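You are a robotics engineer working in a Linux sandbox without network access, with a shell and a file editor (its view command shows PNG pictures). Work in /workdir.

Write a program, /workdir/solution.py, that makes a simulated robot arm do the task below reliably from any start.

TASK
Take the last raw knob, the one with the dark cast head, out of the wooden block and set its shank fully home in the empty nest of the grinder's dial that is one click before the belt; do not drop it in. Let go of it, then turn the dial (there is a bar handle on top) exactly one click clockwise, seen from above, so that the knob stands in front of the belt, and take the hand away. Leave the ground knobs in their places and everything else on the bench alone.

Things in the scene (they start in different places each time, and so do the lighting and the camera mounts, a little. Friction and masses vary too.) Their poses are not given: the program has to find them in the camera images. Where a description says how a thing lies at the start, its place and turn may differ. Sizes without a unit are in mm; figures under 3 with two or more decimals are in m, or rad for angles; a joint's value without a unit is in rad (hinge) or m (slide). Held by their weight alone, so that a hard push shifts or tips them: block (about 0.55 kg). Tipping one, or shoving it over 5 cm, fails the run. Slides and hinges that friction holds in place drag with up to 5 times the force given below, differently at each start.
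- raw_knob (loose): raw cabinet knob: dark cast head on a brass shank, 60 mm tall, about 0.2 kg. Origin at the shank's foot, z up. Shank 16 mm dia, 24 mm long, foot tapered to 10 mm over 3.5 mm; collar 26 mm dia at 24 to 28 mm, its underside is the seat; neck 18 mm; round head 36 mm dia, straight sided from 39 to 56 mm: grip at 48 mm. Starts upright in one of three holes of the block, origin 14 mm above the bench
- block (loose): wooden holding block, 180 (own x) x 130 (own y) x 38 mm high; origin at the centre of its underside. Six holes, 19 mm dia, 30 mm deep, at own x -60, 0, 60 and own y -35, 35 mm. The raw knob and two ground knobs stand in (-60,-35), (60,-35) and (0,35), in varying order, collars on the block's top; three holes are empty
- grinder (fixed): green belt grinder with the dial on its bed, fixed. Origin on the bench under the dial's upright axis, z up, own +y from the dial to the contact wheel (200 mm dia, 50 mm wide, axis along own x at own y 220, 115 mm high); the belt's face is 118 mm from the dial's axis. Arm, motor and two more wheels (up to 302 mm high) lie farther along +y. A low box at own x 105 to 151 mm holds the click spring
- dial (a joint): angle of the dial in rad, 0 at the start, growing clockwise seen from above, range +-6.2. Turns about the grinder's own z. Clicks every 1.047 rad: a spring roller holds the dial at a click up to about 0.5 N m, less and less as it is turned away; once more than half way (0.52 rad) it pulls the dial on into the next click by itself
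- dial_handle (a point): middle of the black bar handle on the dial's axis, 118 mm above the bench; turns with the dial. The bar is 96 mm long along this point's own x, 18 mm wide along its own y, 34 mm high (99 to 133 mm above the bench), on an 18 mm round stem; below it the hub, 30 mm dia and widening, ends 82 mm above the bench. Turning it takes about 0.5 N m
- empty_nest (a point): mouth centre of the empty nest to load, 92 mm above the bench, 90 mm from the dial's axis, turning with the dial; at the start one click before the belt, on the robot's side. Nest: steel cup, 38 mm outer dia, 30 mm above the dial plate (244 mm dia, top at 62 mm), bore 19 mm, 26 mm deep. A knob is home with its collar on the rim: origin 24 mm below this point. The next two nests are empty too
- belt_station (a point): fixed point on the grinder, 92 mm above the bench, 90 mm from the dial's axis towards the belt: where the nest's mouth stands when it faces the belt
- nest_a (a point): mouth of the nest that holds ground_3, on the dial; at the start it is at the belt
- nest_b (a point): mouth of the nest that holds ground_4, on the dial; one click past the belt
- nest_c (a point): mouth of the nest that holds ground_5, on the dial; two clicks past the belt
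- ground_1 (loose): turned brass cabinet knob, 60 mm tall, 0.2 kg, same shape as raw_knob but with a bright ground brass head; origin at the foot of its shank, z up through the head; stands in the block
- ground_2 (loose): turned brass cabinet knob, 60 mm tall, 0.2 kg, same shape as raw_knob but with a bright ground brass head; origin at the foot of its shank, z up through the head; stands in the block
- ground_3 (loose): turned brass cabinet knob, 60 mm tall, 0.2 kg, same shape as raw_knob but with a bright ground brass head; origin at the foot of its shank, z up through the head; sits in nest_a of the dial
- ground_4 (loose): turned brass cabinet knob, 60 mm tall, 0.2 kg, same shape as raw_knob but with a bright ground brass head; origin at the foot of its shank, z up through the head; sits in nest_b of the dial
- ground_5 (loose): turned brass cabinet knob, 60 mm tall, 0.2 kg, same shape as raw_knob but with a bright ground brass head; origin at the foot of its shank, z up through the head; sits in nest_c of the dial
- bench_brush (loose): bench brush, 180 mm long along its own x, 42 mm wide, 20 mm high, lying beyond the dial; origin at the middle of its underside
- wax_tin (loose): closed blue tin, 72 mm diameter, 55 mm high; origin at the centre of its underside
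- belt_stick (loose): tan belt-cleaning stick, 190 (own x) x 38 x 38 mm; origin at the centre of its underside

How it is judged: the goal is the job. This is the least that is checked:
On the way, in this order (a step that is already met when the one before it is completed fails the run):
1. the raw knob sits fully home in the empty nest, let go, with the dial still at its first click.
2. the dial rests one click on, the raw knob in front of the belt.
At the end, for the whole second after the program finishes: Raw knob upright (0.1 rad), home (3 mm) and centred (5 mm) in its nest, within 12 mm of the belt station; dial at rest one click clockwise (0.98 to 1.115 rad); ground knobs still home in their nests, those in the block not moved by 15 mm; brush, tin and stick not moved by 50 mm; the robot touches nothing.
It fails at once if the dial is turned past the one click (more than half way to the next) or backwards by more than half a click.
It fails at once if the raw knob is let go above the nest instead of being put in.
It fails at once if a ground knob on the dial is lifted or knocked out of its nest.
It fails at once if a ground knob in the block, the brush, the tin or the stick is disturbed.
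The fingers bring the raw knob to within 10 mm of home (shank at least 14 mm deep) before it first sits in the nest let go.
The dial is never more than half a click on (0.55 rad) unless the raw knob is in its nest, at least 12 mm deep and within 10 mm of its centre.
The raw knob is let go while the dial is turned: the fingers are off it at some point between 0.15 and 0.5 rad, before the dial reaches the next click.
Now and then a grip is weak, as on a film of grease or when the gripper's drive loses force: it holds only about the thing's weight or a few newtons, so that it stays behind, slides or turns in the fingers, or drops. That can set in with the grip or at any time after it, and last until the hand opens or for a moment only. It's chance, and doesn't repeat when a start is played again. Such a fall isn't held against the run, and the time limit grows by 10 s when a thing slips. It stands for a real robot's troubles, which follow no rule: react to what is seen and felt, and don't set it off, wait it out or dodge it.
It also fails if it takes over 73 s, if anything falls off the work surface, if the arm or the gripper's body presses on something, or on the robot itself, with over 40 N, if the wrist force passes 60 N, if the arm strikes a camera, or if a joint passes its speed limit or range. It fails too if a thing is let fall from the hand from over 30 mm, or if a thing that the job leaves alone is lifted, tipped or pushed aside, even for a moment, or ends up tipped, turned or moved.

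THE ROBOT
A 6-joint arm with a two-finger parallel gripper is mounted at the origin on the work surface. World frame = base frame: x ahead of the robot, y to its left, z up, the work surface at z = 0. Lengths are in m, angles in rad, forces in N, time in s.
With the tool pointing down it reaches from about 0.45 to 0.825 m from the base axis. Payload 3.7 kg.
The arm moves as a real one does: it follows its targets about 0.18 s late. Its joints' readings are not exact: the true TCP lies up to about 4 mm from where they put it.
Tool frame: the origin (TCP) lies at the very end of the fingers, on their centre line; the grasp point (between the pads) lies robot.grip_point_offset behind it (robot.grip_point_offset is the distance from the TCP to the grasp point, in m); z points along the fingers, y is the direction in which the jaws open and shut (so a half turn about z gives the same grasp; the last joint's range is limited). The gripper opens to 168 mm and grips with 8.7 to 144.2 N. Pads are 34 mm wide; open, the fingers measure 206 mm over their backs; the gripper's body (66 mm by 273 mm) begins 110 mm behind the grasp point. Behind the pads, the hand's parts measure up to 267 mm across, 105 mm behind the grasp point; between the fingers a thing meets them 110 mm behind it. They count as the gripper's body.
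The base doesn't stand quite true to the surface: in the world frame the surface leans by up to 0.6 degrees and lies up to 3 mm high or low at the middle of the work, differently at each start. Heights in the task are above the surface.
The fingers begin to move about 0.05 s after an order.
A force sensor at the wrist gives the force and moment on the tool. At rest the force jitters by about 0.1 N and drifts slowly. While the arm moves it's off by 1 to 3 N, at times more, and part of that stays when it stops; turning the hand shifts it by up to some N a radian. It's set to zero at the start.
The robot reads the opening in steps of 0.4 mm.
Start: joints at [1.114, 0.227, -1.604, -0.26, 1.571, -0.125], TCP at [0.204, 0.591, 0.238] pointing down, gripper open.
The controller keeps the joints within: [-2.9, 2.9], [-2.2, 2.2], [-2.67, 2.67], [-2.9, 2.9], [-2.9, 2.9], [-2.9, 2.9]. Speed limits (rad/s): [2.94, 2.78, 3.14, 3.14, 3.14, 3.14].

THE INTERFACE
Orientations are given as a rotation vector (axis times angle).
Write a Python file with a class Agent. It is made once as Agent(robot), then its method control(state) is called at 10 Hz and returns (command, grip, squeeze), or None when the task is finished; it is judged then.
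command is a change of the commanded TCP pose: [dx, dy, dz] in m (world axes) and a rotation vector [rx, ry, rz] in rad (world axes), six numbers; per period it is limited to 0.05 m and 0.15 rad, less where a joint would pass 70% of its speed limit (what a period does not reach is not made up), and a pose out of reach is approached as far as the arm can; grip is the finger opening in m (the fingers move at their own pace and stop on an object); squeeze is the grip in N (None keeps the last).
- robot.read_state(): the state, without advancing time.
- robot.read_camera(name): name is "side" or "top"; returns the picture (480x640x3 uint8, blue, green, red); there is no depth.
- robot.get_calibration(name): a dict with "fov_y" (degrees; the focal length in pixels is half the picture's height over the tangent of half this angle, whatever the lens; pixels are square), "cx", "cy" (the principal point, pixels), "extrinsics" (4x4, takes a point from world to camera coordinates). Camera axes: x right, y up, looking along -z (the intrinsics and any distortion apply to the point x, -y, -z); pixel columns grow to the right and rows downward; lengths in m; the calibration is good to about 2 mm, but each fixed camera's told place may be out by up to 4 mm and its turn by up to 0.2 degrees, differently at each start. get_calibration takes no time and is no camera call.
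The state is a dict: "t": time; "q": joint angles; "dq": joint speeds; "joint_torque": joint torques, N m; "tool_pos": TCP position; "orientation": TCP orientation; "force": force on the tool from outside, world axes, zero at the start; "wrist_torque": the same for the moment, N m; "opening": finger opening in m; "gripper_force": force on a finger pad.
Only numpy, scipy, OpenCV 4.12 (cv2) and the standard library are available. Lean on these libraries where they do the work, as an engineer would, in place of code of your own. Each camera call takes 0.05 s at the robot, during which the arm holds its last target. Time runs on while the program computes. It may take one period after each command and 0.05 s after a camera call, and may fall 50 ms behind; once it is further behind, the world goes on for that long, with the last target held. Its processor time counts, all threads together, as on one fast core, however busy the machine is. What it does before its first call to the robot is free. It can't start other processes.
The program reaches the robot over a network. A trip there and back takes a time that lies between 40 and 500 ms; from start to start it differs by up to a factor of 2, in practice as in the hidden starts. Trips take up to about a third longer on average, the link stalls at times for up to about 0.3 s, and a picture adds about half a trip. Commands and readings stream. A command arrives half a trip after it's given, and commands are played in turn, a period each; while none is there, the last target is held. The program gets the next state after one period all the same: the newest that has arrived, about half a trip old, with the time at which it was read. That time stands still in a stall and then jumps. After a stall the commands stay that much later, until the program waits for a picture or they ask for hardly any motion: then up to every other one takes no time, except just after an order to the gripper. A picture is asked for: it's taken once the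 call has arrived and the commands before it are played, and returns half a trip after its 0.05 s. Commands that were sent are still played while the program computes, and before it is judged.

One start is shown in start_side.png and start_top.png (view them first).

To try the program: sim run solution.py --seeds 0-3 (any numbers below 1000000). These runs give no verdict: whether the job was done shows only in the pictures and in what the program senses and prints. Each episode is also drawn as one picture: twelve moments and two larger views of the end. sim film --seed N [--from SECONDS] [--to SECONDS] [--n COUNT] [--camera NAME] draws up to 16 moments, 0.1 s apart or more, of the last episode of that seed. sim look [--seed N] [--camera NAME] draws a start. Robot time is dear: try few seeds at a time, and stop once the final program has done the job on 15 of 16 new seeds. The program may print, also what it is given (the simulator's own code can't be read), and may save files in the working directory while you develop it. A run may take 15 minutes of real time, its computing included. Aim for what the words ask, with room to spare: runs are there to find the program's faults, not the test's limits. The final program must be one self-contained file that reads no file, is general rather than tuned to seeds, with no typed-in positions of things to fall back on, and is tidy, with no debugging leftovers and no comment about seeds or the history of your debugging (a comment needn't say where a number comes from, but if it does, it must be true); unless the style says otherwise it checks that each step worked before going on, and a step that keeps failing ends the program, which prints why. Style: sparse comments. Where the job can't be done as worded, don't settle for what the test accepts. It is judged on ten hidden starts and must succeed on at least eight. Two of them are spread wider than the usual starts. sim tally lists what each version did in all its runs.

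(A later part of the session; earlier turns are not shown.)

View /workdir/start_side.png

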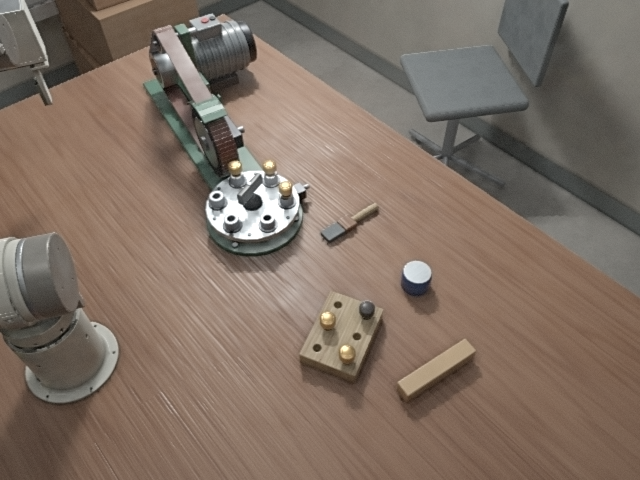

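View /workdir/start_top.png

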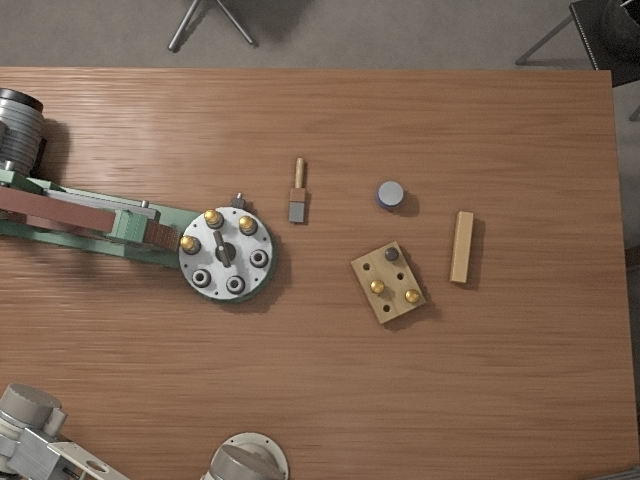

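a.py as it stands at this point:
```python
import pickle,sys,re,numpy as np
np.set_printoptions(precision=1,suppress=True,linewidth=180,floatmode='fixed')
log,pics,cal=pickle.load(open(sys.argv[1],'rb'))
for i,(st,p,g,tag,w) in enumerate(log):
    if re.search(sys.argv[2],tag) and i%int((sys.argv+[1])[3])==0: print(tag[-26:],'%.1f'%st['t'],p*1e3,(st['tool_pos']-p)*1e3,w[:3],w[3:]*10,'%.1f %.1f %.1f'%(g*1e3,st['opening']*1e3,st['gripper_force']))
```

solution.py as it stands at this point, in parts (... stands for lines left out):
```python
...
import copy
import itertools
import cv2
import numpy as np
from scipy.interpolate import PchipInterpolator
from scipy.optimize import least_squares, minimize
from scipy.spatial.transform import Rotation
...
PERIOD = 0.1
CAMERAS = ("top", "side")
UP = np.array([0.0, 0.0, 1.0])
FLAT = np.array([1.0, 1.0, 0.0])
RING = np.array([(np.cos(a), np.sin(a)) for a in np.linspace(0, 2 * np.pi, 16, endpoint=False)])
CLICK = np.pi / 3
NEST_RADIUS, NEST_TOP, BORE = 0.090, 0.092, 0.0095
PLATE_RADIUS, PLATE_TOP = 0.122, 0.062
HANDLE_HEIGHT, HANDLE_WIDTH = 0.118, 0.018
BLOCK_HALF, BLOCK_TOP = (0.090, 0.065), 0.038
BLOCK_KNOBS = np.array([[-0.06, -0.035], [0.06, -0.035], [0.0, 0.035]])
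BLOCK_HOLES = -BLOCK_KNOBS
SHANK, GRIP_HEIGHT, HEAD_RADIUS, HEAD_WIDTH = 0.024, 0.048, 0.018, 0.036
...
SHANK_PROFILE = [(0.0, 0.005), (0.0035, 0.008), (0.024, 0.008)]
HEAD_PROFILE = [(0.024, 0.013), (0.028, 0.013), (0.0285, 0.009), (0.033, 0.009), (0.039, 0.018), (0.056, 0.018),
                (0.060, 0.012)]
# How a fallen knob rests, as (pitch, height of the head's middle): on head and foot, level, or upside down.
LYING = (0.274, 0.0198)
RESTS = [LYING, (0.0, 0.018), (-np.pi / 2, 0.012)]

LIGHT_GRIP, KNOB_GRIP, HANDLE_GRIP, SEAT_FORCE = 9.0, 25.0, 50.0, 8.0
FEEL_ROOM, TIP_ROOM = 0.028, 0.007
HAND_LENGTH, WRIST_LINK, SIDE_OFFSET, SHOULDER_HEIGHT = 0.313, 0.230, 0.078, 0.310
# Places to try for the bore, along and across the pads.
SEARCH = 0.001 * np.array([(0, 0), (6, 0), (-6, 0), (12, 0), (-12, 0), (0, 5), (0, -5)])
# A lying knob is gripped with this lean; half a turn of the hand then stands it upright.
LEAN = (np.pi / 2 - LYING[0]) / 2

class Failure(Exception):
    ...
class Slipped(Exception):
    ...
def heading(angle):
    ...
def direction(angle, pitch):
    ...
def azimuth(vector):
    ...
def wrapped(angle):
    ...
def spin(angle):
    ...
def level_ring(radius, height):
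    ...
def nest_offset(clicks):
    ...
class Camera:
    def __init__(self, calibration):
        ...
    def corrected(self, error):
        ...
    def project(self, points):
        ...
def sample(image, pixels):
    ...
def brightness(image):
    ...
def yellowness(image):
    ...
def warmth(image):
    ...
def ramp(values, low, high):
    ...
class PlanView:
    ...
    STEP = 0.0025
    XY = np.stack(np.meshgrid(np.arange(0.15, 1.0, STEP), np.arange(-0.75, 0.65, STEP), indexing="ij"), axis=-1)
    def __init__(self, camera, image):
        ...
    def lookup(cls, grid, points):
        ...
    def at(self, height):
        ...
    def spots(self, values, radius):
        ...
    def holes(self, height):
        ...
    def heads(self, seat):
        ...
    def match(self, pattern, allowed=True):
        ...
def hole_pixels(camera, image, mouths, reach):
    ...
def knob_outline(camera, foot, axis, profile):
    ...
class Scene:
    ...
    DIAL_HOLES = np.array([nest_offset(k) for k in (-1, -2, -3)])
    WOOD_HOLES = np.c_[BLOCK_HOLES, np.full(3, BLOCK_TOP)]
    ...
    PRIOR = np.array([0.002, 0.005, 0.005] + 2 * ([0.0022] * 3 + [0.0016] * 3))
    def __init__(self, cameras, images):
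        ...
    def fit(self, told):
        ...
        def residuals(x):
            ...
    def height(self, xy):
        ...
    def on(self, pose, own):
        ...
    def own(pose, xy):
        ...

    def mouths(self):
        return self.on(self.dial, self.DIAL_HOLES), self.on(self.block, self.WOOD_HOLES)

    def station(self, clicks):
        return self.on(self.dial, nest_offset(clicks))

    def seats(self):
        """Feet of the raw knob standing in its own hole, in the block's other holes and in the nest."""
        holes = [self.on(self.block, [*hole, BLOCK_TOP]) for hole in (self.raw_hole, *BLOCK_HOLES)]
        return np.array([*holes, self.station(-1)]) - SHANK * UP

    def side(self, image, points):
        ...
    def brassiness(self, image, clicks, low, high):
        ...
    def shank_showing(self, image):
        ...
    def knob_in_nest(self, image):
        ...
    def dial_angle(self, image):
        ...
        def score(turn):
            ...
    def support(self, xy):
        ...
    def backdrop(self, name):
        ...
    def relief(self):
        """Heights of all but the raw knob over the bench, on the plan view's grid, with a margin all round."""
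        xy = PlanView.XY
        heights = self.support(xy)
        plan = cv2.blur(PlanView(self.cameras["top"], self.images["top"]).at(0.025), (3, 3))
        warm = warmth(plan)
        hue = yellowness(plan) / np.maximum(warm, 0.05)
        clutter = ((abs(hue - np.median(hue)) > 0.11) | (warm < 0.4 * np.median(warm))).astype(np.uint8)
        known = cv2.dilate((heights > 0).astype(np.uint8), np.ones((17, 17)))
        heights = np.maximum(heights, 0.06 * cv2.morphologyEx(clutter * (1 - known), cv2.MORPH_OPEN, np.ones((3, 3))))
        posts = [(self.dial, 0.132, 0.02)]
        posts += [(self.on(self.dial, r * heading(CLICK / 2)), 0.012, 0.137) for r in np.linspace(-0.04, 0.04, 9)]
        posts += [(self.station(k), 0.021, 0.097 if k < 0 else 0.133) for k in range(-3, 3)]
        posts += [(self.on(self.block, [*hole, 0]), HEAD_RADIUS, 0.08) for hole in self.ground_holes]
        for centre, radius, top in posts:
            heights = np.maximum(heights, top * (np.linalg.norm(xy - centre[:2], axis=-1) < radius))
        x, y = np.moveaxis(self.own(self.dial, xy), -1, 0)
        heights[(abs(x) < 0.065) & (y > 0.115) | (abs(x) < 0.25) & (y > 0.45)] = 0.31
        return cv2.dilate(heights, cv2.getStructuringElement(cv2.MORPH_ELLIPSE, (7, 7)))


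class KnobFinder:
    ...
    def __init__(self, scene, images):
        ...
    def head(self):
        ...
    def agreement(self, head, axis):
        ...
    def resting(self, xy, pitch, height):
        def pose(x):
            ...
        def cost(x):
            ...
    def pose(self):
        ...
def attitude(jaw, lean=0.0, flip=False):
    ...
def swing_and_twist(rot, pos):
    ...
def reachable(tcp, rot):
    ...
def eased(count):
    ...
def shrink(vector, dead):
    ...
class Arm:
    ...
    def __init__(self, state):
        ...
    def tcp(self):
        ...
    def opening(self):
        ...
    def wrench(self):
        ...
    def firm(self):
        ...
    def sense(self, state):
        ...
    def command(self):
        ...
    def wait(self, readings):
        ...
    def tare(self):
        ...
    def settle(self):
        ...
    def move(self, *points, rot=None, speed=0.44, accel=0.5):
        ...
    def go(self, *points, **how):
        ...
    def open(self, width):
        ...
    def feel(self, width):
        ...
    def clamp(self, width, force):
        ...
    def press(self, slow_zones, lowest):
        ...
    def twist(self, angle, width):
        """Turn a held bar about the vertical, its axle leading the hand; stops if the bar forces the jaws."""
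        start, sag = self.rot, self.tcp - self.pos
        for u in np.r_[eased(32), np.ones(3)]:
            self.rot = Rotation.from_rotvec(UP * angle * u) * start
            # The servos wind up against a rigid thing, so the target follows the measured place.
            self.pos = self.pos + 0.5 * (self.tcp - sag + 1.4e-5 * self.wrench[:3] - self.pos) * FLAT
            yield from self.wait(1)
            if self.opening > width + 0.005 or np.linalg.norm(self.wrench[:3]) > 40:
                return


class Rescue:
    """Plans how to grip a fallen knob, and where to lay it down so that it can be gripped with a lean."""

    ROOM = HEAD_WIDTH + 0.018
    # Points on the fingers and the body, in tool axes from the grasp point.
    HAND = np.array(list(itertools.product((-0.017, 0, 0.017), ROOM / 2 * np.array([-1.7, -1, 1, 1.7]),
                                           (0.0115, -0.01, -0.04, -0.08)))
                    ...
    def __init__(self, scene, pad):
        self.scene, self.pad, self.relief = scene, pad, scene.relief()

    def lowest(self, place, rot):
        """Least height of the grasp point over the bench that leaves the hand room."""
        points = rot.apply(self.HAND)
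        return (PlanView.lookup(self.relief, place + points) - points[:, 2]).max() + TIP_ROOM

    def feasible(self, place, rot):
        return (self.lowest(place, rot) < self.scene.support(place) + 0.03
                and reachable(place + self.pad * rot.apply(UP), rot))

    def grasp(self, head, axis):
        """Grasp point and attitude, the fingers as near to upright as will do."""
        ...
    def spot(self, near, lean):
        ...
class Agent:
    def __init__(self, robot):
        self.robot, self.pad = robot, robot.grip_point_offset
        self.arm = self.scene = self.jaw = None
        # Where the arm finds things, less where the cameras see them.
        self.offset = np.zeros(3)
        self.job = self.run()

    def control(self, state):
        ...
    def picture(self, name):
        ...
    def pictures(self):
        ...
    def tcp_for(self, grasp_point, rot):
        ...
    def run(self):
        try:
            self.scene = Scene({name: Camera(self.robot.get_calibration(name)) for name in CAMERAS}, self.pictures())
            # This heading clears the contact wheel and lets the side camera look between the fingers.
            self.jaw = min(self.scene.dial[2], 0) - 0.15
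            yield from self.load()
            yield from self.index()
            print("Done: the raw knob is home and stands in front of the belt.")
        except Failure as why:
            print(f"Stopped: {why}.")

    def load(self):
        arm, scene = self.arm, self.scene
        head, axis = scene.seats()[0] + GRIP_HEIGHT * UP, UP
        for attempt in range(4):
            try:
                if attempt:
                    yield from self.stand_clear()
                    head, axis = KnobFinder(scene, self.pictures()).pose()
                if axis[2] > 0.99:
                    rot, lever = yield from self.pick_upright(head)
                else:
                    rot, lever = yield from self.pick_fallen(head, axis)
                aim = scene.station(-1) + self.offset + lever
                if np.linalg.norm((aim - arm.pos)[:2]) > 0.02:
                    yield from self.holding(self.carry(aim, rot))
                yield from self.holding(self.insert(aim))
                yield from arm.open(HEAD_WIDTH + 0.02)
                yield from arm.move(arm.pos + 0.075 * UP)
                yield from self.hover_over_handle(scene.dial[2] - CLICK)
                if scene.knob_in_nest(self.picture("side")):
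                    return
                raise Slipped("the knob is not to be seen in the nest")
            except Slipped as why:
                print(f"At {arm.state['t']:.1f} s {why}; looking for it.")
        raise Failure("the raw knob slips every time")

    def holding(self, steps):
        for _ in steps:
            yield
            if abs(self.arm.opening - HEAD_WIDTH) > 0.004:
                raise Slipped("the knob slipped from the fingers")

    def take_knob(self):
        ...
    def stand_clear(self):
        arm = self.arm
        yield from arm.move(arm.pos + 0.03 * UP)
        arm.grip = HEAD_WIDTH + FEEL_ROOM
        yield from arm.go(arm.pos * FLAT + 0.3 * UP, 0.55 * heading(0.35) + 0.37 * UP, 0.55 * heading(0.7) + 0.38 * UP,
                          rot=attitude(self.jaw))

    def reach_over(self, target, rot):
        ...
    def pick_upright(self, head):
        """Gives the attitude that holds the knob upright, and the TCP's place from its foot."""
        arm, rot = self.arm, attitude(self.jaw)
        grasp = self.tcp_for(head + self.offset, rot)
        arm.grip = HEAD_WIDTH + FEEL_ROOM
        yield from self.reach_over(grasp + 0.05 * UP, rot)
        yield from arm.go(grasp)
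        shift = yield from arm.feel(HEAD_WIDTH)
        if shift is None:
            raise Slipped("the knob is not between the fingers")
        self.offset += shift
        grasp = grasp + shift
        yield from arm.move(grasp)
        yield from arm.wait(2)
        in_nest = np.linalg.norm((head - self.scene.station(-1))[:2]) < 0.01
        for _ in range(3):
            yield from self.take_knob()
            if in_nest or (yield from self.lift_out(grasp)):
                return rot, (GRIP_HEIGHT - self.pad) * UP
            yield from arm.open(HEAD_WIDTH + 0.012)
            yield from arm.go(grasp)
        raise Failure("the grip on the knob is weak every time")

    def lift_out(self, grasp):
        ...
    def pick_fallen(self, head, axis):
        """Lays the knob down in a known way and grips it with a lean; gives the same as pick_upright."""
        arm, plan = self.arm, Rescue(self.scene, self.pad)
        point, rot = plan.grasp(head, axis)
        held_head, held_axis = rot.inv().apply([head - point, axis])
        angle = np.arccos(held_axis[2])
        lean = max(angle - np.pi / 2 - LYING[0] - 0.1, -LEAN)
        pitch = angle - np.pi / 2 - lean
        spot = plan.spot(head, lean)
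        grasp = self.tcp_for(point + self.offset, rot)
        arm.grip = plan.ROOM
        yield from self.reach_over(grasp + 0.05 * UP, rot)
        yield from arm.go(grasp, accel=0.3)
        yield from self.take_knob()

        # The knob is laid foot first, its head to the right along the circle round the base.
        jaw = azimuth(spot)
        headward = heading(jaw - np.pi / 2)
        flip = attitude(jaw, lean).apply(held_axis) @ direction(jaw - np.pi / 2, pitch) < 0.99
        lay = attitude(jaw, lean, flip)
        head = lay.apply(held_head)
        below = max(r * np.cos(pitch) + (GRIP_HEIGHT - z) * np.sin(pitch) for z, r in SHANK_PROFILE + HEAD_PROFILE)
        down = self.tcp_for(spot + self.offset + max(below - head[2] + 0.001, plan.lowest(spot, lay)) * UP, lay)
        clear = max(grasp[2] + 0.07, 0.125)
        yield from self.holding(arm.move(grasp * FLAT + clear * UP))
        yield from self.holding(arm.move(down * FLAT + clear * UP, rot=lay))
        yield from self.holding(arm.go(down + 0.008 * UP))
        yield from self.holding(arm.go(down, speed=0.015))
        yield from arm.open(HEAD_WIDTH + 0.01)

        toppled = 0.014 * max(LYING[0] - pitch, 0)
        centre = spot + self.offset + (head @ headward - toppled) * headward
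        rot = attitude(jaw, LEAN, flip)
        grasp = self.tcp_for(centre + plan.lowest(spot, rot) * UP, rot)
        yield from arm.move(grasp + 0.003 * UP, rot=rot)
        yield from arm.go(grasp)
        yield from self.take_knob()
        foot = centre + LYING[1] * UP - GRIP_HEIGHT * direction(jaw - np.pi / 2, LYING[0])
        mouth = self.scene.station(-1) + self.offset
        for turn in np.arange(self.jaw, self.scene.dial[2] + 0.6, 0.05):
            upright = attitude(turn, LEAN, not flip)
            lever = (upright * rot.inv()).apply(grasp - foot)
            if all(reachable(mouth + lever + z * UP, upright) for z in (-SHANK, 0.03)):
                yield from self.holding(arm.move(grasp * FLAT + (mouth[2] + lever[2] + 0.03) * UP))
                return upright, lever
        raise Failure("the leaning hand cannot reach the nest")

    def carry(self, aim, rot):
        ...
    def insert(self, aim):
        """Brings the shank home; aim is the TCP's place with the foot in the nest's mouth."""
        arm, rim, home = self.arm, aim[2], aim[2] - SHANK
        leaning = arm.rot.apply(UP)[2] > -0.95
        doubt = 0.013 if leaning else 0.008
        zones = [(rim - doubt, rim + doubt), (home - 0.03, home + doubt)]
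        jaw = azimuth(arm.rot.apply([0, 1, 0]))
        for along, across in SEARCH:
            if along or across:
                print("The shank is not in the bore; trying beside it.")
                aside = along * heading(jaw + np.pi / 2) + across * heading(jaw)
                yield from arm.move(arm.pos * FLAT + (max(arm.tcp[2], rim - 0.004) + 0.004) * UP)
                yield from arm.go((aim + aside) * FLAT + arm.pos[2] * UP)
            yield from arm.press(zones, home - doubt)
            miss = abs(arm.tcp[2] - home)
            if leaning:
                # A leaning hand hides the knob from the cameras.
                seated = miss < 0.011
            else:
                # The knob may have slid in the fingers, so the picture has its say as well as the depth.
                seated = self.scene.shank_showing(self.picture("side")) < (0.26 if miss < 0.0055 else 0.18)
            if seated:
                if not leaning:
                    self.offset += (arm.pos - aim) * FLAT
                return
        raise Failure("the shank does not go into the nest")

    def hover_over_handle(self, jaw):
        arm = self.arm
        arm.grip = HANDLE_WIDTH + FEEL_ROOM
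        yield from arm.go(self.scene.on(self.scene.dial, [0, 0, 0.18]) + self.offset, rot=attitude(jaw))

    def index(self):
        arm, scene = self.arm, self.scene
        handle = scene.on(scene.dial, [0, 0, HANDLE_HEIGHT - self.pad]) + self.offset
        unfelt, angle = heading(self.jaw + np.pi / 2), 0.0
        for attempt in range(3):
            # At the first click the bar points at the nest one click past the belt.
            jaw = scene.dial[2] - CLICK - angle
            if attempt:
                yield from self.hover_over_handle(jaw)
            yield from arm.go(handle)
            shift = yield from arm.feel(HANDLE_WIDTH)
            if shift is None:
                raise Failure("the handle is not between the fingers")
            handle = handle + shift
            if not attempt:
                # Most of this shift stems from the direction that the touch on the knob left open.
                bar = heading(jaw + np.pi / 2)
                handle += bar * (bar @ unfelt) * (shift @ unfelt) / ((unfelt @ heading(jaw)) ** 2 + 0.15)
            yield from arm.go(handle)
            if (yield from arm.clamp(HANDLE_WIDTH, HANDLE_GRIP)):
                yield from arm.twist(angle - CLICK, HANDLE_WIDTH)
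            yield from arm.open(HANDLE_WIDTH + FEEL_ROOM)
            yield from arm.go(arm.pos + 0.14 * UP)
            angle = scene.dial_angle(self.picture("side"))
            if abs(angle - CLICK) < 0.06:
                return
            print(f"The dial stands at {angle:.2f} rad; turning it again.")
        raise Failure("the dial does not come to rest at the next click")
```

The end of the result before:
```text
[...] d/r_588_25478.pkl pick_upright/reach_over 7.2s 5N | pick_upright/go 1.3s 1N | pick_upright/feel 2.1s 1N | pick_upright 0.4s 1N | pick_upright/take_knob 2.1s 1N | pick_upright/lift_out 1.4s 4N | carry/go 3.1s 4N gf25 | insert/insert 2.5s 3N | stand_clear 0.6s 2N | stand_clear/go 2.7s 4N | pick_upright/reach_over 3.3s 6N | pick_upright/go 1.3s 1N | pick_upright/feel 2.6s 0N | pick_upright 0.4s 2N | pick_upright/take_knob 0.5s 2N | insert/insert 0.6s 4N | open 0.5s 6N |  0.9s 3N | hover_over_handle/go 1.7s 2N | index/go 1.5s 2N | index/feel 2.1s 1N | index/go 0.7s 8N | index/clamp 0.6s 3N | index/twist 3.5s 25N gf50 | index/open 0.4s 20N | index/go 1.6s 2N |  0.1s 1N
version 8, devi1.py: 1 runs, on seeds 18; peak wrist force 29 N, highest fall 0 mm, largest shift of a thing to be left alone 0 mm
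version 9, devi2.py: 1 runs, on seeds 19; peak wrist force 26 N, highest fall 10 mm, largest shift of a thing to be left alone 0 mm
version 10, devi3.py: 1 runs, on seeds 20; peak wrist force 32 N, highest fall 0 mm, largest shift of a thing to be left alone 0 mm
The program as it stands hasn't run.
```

```bash
cd /workdir; for f in d/r_511* d/r_588*; do python3 a.py $f 'index/(clamp|twist)' | cut -c18-150; echo; done
```

```text
 30.6 [507.7  36.5 105.6] [0.1 0.3 0.4] [ 0.1  0.1 -0.1] [-0.1 -0.1 -0.0] 0.0 19.1 0.0
 30.7 [507.7  36.5 105.6] [0.1 0.3 0.4] [-0.2 -0.0 -0.0] [ 0.1 -0.0  0.0] 0.0 19.1 0.0
 30.8 [507.7  36.5 105.6] [0.0 0.4 0.4] [-10.8   3.0   8.9] [ 7.1 28.2  2.0] 0.0 18.0 9.1
 30.9 [507.7  36.5 105.6] [0.0 0.4 0.4] [-10.5   2.8   7.9] [ 7.2 27.7  2.1] 0.0 18.0 9.0
 31.0 [507.7  36.5 105.6] [0.0 0.4 0.4] [-11.1   2.2   9.1] [ 4.3 28.7  4.1] 0.0 18.0 50.0
 31.1 [507.6  36.5 105.6] [0.1 0.4 0.4] [-11.2   2.2   8.8] [ 4.2 28.8  4.0] 0.0 18.0 50.0
 31.2 [507.6  36.5 105.6] [0.2 0.4 0.4] [-11.3   2.2   8.9] [ 4.3 28.7  4.1] 0.0 18.0 50.0
 31.3 [507.6  36.5 105.6] [0.2 0.4 0.4] [-11.2   2.2   8.8] [ 4.3 28.8  4.0] 0.0 18.0 50.0
 31.4 [507.6  36.5 105.6] [0.2 0.4 0.4] [-10.9   2.0   9.0] [ 4.3 28.7  5.2] 0.0 18.0 50.0
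 31.5 [507.5  36.5 105.6] [0.2 0.4 0.4] [-11.7   2.8  10.2] [ 5.2 31.0  5.7] 0.0 18.0 50.0
 31.6 [507.5  36.5 105.6] [0.2 0.4 0.4] [-12.4   3.5  11.6] [ 7.5 32.7  5.9] 0.0 18.0 50.0
 31.7 [507.5  36.6 105.6] [0.2 0.4 0.4] [-13.9   4.8  14.1] [10.5 37.1  5.9] 0.0 18.0 50.0
 31.8 [507.5  36.6 105.6] [0.2 0.4 0.4] [-16.2   4.1  16.7] [ 9.2 43.2  5.8] 0.0 18.0 50.0
 31.9 [507.4  36.6 105.6] [0.3 0.4 0.4] [-18.6   4.2  19.5] [ 9.7 48.3  5.7] 0.0 18.0 50.0
 32.0 [507.4  36.7 105.6] [0.3 0.4 0.4] [-20.9   4.8  22.3] [ 9.8 55.9  5.7] 0.0 18.0 50.0
 32.1 [507.4  36.7 105.6] [0.3 0.4 0.4] [-20.6   4.4  22.6] [10.3 54.6  5.6] 0.0 18.0 50.0
 32.2 [507.3  36.8 105.6] [0.3 0.4 0.4] [-19.7   4.4  21.8] [11.5 52.5  5.3] 0.0 18.0 50.0
 32.3 [507.3  36.8 105.6] [0.3 0.4 0.4] [-18.1   4.9  20.0] [12.2 49.4  5.0] 0.0 18.0 50.0
 32.4 [507.3  36.9 105.6] [0.3 0.4 0.4] [-18.3   5.9  20.4] [13.0 47.3  4.6] 0.0 18.0 50.0
 32.5 [507.3  37.0 105.6] [0.3 0.4 0.4] [-17.5   5.4  20.1] [12.6 46.2  4.1] 0.0 18.0 50.0
 32.6 [507.2  37.1 105.6] [0.3 0.4 0.4] [-17.7   6.0  20.9] [13.0 45.6  3.6] 0.0 18.0 50.0
 32.7 [507.2  37.2 105.6] [0.3 0.4 0.4] [-17.8   6.0  19.4] [13.1 44.3  3.0] 0.0 18.0 50.0
 32.8 [507.2  37.3 105.6] [0.3 0.4 0.4] [-16.9   5.9  19.1] [13.0 42.9  2.6] 0.0 18.0 50.0
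 32.9 [507.2  37.4 105.6] [0.3 0.4 0.4] [-15.5   6.0  17.7] [13.2 40.3  1.9] 0.0 18.0 50.0
 33.0 [507.2  37.5 105.6] [0.3 0.4 0.4] [-15.7   5.6  18.2] [12.8 39.4  1.4] 0.0 18.0 50.0
 33.1 [507.2  37.6 105.6] [0.3 0.4 0.4] [-14.9   5.9  16.7] [12.7 36.0  0.6] 0.0 18.0 50.0
 33.2 [507.2  37.7 105.6] [0.2 0.4 0.4] [-11.5   5.3  14.6] [12.2 30.4 -0.0] 0.0 18.0 50.0
 33.3 [507.3  37.8 105.6] [0.2 0.4 0.4] [-8.9  5.0 11.4] [12.0 23.4 -0.4] 0.0 18.0 50.0
 33.4 [507.3  37.9 105.6] [0.2 0.4 0.4] [-6.1  5.6  8.3] [11.3 15.1 -1.0] 0.0 18.0 50.0
 33.5 [507.4  37.9 105.6] [0.1 0.4 0.4] [-3.1  4.9  4.0] [10.7  5.5 -1.5] 0.0 18.0 50.0
 33.6 [507.4  38.0 105.6] [0.1 0.4 0.4] [ 0.6  4.5 -0.3] [10.2 -4.8 -2.0] 0.0 18.0 50.0
 33.7 [507.5  38.1 105.6] [0.0 0.4 0.4] [ 5.5  4.0 -4.5] [  9.3 -15.7  -2.4] 0.0 18.0 50.0
 33.8 [507.5  38.2 105.6] [0.0 0.4 0.4] [ 5.4  3.9 -3.0] [  8.4 -15.0  -2.7] 0.0 18.0 50.0
 33.9 [507.6  38.2 105.6] [0.0 0.4 0.4] [ 5.6  3.3 -2.9] [  6.9 -15.6  -2.9] 0.0 18.0 50.0
 34.0 [507.6  38.3 105.6] [-0.0  0.4  0.4] [ 5.2  2.9 -0.6] [  5.4 -14.2  -3.3] 0.0 18.0 50.0
 34.1 [507.6  38.3 105.6] [-0.0  0.4  0.4] [ 5.0  2.5 -0.5] [  4.3 -13.9  -3.4] 0.0 18.0 50.0
 34.1 [507.6  38.3 105.6] [-0.0  0.4  0.4] [ 5.0  2.5 -0.5] [  4.3 -13.9  -3.4] 0.0 18.0 50.0
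 34.3 [507.6  38.4 105.6] [0.0 0.4 0.4] [2.1 2.8 1.7] [ 4.7 -7.7 -4.3] 0.0 18.0 50.0
 34.4 [507.6  38.4 105.6] [0.0 0.4 0.4] [-1.0  3.1  2.4] [ 5.8 -0.1 -4.2] 0.0 18.0 50.0
 34.5 [507.6  38.4 105.6] [0.1 0.4 0.4] [-1.9  2.6  2.8] [ 5.4  2.7 -4.1] 0.0 18.0 50.0
 34.6 [507.6  38.5 105.6] [0.1 0.4 0.4] [-2.3  2.2  3.7] [ 4.8  3.7 -1.1] 0.0 18.0 50.0

 39.4 [584.6  15.9 107.4] [0.2 0.4 0.8] [0.4 0.1 0.3] [ 0.2  0.0 -0.1] 0.0 26.9 0.0
 39.5 [584.6  15.9 107.4] [0.2 0.4 0.8] [ 0.5 -0.2  0.2] [-0.0 -0.0  0.1] 0.0 26.9 0.0
 39.6 [584.6  15.9 107.4] [0.2 0.4 0.8] [0.4 0.1 0.1] [ 0.1  0.1 -0.0] 0.0 20.6 0.0
 39.7 [584.6  15.9 107.4] [0.2 0.5 0.8] [ 0.9 -0.6 -0.5] [-0.1 -1.3  0.1] 0.0 18.0 9.0
 39.8 [584.6  15.9 107.4] [0.2 0.4 0.8] [ 2.0 -1.8 -1.4] [ 0.1 -2.5  0.3] 0.0 18.0 50.0
 39.9 [584.6  15.9 107.4] [0.2 0.4 0.8] [ 1.6 -1.7 -1.2] [ 0.8 -1.1  0.5] 0.0 18.0 50.0
 40.0 [584.6  15.9 107.4] [0.2 0.5 0.8] [ 1.4 -1.5 -1.0] [ 0.8 -1.0  0.5] 0.0 18.0 50.0
 40.1 [584.6  15.9 107.4] [0.2 0.5 0.8] [ 1.5 -1.6 -1.3] [ 0.8 -1.1  0.5] 0.0 18.0 50.0
 40.2 [584.6  15.9 107.4] [0.2 0.5 0.8] [ 1.3 -1.4 -1.1] [ 0.9 -1.2  0.6] 0.0 18.0 50.0
 40.3 [584.6  15.9 107.4] [0.2 0.5 0.8] [ 1.7 -1.7 -1.0] [ 0.7 -0.9  2.3] 0.0 18.0 50.0
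 40.4 [584.6  15.9 107.4] [0.2 0.5 0.8] [ 1.8 -1.0 -1.5] [ 0.6 -1.1  5.9] 0.0 18.0 50.0
 40.5 [584.6  15.9 107.4] [0.2 0.5 0.8] [ 2.1 -0.9 -2.6] [ 1.5 -2.0  5.8] 0.0 18.0 50.0
 40.6 [584.6  15.9 107.4] [0.2 0.5 0.8] [ 0.9 -0.9 -2.5] [2.4 0.2 5.8] 0.0 18.0 50.0
 40.7 [584.6  15.9 107.4] [0.2 0.5 0.8] [-0.2 -0.2 -1.3] [2.8 3.2 5.7] 0.0 18.0 50.0
 40.8 [584.6  15.9 107.4] [0.2 0.5 0.8] [-0.9  0.4 -1.0] [3.9 6.3 5.6] 0.0 18.0 50.0
 40.9 [584.6  15.9 107.4] [0.2 0.5 0.8] [ 2.3  0.7 -2.1] [4.1 0.1 5.4] 0.0 18.0 50.0
 41.0 [584.6  16.0 107.4] [0.2 0.5 0.8] [ 0.5  0.5 -0.9] [5.0 2.8 5.3] 0.0 18.0 50.0
 41.1 [584.6  16.0 107.4] [0.2 0.5 0.8] [-0.8  1.2 -1.1] [5.6 4.2 5.0] 0.0 18.0 50.0
 41.2 [584.5  16.0 107.4] [0.2 0.5 0.8] [ 0.5  1.7 -1.4] [6.1 2.6 4.6] 0.0 18.0 50.0
 41.3 [584.5  16.1 107.4] [0.2 0.5 0.8] [-0.6  1.1 -0.9] [6.8 5.1 4.2] 0.0 18.0 50.0
 41.4 [584.5  16.1 107.4] [0.2 0.5 0.8] [ 0.6  0.7 -0.9] [7.4 3.8 3.9] 0.0 18.0 50.0
 41.5 [584.5  16.1 107.4] [0.2 0.5 0.8] [ 0.8  1.4 -1.1] [8.2 3.6 3.4] 0.0 18.0 50.0
 41.6 [584.5  16.2 107.4] [0.2 0.5 0.8] [ 0.2  1.8 -0.0] [9.1 5.3 2.8] 0.0 18.0 50.0
 41.7 [584.5  16.2 107.4] [0.2 0.5 0.8] [-0.4  2.8 -1.7] [9.9 6.4 2.3] 0.0 18.0 49.9
 41.8 [584.5  16.2 107.4] [0.2 0.5 0.8] [ 0.4  1.8 -1.0] [9.1 5.2 1.5] 0.0 18.0 49.9
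 41.9 [584.6  16.3 107.4] [0.2 0.5 0.8] [ 2.5  2.0 -1.9] [8.8 2.2 0.9] 0.0 18.0 49.9
 42.0 [584.6  16.3 107.4] [0.2 0.5 0.8] [ 3.0  0.9 -2.9] [ 8.3 -1.5  0.4] 0.0 18.0 49.9
 42.1 [584.6  16.4 107.4] [0.1 0.5 0.9] [ 5.2  1.3 -3.9] [ 8.3 -6.3 -0.3] 0.0 18.0 49.9
 42.2 [584.6  16.4 107.4] [0.1 0.5 0.9] [ 7.5  0.7 -5.1] [  8.1 -11.7  -0.8] 0.0 18.0 49.9
 42.3 [584.7  16.4 107.4] [0.1 0.5 0.9] [ 8.6  1.3 -6.2] [  7.9 -15.7  -1.5] 0.0 18.0 49.9
 42.4 [584.7  16.5 107.4] [0.1 0.5 0.9] [10.5  0.6 -9.1] [  7.8 -20.9  -1.8] 0.0 18.0 49.9
 42.5 [584.7  16.5 107.4] [0.0 0.5 0.9] [ 13.3   0.5 -10.0] [  7.3 -27.1  -2.2] 0.0 18.0 49.9
 42.6 [584.8  16.5 107.4] [0.0 0.5 0.9] [ 13.9   0.5 -11.4] [  6.7 -31.5  -2.6] 0.0 18.0 49.9
 42.7 [584.8  16.5 107.4] [-0.0  0.5  0.9] [ 15.4  -0.0 -13.7] [  6.4 -36.9  -3.0] 0.0 18.0 49.9
 42.8 [584.8  16.6 107.4] [-0.0  0.5  0.9] [ 17.1  -0.7 -15.2] [  5.4 -41.7  -3.2] 0.0 18.0 50.0
 42.9 [584.9  16.6 107.4] [-0.1  0.5  0.9] [ 19.1  -0.3 -16.3] [  5.2 -46.3  -3.5] 0.0 18.0 50.0
 43.0 [584.9  16.6 107.4] [-0.1  0.5  0.9] [ 19.0  -0.3 -16.4] [  5.2 -44.1  -3.8] 0.0 18.0 50.0
 43.1 [584.9  16.6 107.4] [-0.0  0.5  0.9] [ 16.3  -0.8 -14.8] [  4.5 -37.7  -4.0] 0.0 18.0 50.0
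 43.2 [584.9  16.6 107.4] [-0.0  0.5  0.9] [ 15.0  -1.0 -13.5] [  3.8 -34.2  -4.2] 0.0 18.0 50.0
 43.3 [584.9  16.6 107.4] [-0.0  0.5  0.9] [ 13.9  -0.9 -13.2] [  3.1 -32.6  -4.4] 0.0 18.0 50.0
 43.4 [584.9  16.6 107.4] [-0.0  0.5  0.9] [ 13.9  -1.1 -13.0] [  2.9 -31.4   1.0] 0.0 18.0 49.9
```

```bash
cd /workdir; python3 - <<'E'
s=open('solution.py').read()
def rep(a,b,n=1):
    global s
    assert s.count(a)==n,(a,s.count(a)); s=s.replace(a,b)
def between(a,b,new):
    global s
    i=s.index(a);j=s.index(b,i);s=s[:i]+new+s[j:]
rep("0.06 * cv2.morphologyEx","0.055 * cv2.morphologyEx")
between("class Rescue:","    def feasible",'''class Planner:
    """Finds room for the hand: at a knob, and for laying a fallen one down so that it can be gripped with a lean."""

    BODY = list(itertools.product((-0.033, 0, 0.033), np.linspace(-0.137, 0.137, 15), (-0.105, -0.2)))

    def __init__(self, scene, pad):
        self.scene, self.pad, self.relief = scene, pad, scene.relief()

    def lowest(self, place, rot, opening=SNUG_OPENING):
        """Least height of the grasp point over the bench that leaves the hand room."""
        sides = [sign * (opening / 2 + back) for sign in (-1, 1) for back in (0, 0.019)]
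        fingers = itertools.product((-0.017, 0, 0.017), sides, (self.pad, -0.01, -0.04, -0.08))
        points = rot.apply([*fingers, *self.BODY])
        return (PlanView.lookup(self.relief, place + points) - points[:, 2]).max() + TIP_ROOM

''')
rep("FEEL_ROOM, TIP_ROOM = 0.028, 0.007","FEEL_ROOM, TIP_ROOM, SNUG_OPENING = 0.028, 0.007, 0.054")
rep("arm, plan = self.arm, Rescue(self.scene, self.pad)","arm, plan = self.arm, self.plan")
rep("plan.ROOM","SNUG_OPENING")
rep("arm.open(HEAD_WIDTH + 0.02)","arm.open(SNUG_OPENING)")
rep("self.arm = self.scene = self.jaw = None","self.arm = self.scene = self.plan = self.jaw = None")
rep("            # This heading clears","            self.plan = Planner(self.scene, self.pad)\n            # This heading clears")
rep('''        grasp = self.tcp_for(head + self.offset, rot)
        arm.grip = HEAD_WIDTH + FEEL_ROOM
''','''        arm.grip = HEAD_WIDTH + FEEL_ROOM
        # The head is gripped higher up if something stands under the open fingers.
        higher = np.clip(self.plan.lowest(head, rot, arm.grip) + self.scene.height(head) - head[2], 0, 0.01)
        grasp = self.tcp_for(head + self.offset + higher * UP, rot)
''')
rep("return rot, (GRIP_HEIGHT - self.pad) * UP","return rot, (GRIP_HEIGHT + higher - self.pad) * UP")
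rep('''        in_nest = np.linalg.norm((head - self.scene.station(-1))[:2]) < 0.01
''','')
rep("if in_nest or (yield","if self.scene.over_nest(head) or (yield")
rep('''    def seats(self):''','''    def over_nest(self, point):
        return np.linalg.norm((point - self.station(-1))[:2]) < 0.01

    def seats(self):''')
between("        head, axis = scene.seats()[0]","    def holding",'''        head, axis, released = scene.seats()[0] + GRIP_HEIGHT * UP, UP, False
        for attempt in range(4):
            try:
                if attempt:
                    yield from self.stand_clear()
                    head, axis = KnobFinder(scene, self.pictures()).pose()
                    if released and scene.over_nest(head):
                        yield from self.reach_over(self.over_handle(), self.on_handle(0))
                        return
                released = False
                if axis[2] > 0.99:
                    rot, lever = yield from self.pick_upright(head)
                else:
                    rot, lever = yield from self.pick_fallen(head, axis)
                aim = scene.station(-1) + self.offset + lever
                if not scene.over_nest(head):
                    yield from self.holding(self.carry(aim, rot))
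                yield from self.holding(self.insert(aim))
                yield from arm.open(SNUG_OPENING)
                released = True
                yield from arm.move(arm.pos + 0.075 * UP)
                yield from arm.go(self.over_handle(), rot=self.on_handle(0))
                if scene.knob_in_nest(self.picture("side")):
                    return
                raise Slipped("the knob is not to be seen in the nest")
            except Slipped as why:
                print(f"At {arm.state['t']:.1f} s {why}; looking for it.")
        raise Failure("the raw knob slips every time")

''')
rep("(0.26 if miss < 0.0055 else 0.18)","(0.26 if miss < 0.01 else 0.2)")
between("    def hover_over_handle","            yield from arm.go(handle)\n            shift",'''    def over_handle(self):
        return self.scene.on(self.scene.dial, [0, 0, 0.18]) + self.offset

    def on_handle(self, angle):
        """Jaws across the bar, which at the start points at the nest one click past the belt."""
        return attitude(self.scene.dial[2] - CLICK - angle)

    def index(self):
        arm, scene = self.arm, self.scene
        handle = scene.on(scene.dial, [0, 0, HANDLE_HEIGHT - self.pad]) + self.offset
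        unfelt, angle = heading(self.jaw + np.pi / 2), 0.0
        for attempt in range(3):
            arm.grip = HANDLE_WIDTH + FEEL_ROOM
            if attempt:
                yield from arm.move(self.over_handle(), rot=self.on_handle(angle))
''')
rep('''                bar = heading(jaw + np.pi / 2)
                handle += bar * (bar @ unfelt) * (shift @ unfelt) / ((unfelt @ heading(jaw)) ** 2 + 0.15)
''','''                bar, jaw = arm.rot.apply([[1, 0, 0], [0, 1, 0]])
                handle += bar * (bar @ unfelt) * (shift @ unfelt) / ((jaw @ unfelt) ** 2 + 0.15)
''')
rep("stops if the bar forces the jaws.","stops if the jaws or wrist are forced.")
open('solution.py','w').write(s)
E
cat > c8.py <<'E'
import pickle,glob
from solution import *
for f in sorted(glob.glob('d/r_*')+glob.glob('drops/r_*')+glob.glob('old/r_*')):
    log,pics,cal=pickle.load(open(f,'rb'))
    sc=Scene({n:Camera(cal[n]) for n in cal},{n:im.astype(np.float32) for _,n,_,im in pics[:2]})
    P=Planner(sc,.0115);r=attitude(min(sc.dial[2],0)-.15)
    print([round(1e3*(P.lowest(h,r,.064)+sc.height(h)-h[2]-.048)) for h in sc.seats()[[0,4]]],end=' ')
E
python3 c8.py; python3 -m pyflakes solution.py 2>/dev/null; awk 'length>120' solution.py; sim run solution.py --seeds 100-107
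```

```text
[-5, -36] [-5, -35] [-5, -35] [-5, -35] [-5, -35] [-5, -35] [-5, -35] [-5, -35] [-5, -35] [-5, -35] [-5, -35] [-6, -35] [-6, -35] [-6, -35] [-5, -35] [-5, -35] [-5, -35] [-5, -35] [-5, -35] [-5, -35] [-5, -35] [-5, -35] [-5, -35] [-5, -35] [-5, -35] [-5, -35] [-5, -35] [-5, -35]             bare = not PlanView.lookup(self.relief, place + np.vstack([level_ring(r, 0) for r in (0, 0.03, 0.06)])).any()
        arc = [0.57 * heading(first + u * (last - first)) + z * UP for u, z in ((0.06, 0.35), (0.25, 0.37), (0.5, 0.37))]
seed 100: ran (39.19 s, 0.37 s of it while the program computed)
  peaks (forces smoothed over 0.04 s; joint_speed as a share of its limit): {'wrist_N': 19.25, 'joint_speed': 0.32}
  printed:
    Done: the raw knob is home and stands in front of the belt.
seed 101: ran (39.24 s, 0.41 s of it while the program computed)
  peaks (forces smoothed over 0.04 s; joint_speed as a share of its limit): {'wrist_N': 33.34, 'joint_speed': 0.33}
  printed:
    Done: the raw knob is home and stands in front of the belt.
seed 102: ran (39.03 s, 0.4 s of it while the program computed)
  peaks (forces smoothed over 0.04 s; joint_speed as a share of its limit): {'wrist_N': 26.72, 'joint_speed': 0.32}
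  printed:
    Done: the raw knob is home and stands in front of the belt.
seed 103: ran (39.33 s, 0.41 s of it while the program computed)
  peaks (forces smoothed over 0.04 s; joint_speed as a share of its limit): {'wrist_N': 18.08, 'joint_speed': 0.31}
  printed:
    Done: the raw knob is home and stands in front of the belt.
seed 104: ran (37.95 s, 0.42 s of it while the program computed)
  peaks (forces smoothed over 0.04 s; joint_speed as a share of its limit): {'wrist_N': 38.57, 'joint_speed': 0.32}
  printed:
    Done: the raw knob is home and stands in front of the belt.
seed 105: ran (41.01 s, 0.43 s of it while the program computed)
  peaks (forces smoothed over 0.04 s; joint_speed as a share of its limit): {'wrist_N': 17.72, 'joint_speed': 0.31}
  printed:
    The grip is weak; gripping anew.
    Done: the raw knob is home and stands in front of the belt.
seed 106: ran (40.25 s, 0.39 s of it while the program computed)
  peaks (forces smoothed over 0.04 s; joint_speed as a share of its limit): {'wrist_N': 15.49, 'joint_speed': 0.33}
  printed:
    Done: the raw knob is home and stands in front of the belt.
seed 107: ran (40.09 s, 0.49 s of it while the program computed)
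  peaks (forces smoothed over 0.04 s; joint_speed as a share of its limit): {'wrist_N': 18.52, 'joint_speed': 0.34}
  printed:
    Done: the raw knob is home and stands in front of the belt.
seed 100 drawn, picture: /workdir/pics/film_40_100.png
seed 101 drawn, picture: /workdir/pics/film_40_101.png
seed 102 drawn, picture: /workdir/pics/film_40_102.png
seed 103 drawn, picture: /workdir/pics/film_40_103.png
seed 104 drawn, picture: /workdir/pics/film_40_104.png
seed 105 drawn, picture: /workdir/pics/film_40_105.png
seed 106 drawn, picture: /workdir/pics/film_40_106.png
seed 107 drawn, picture: /workdir/pics/film_40_107.png
8 run
```

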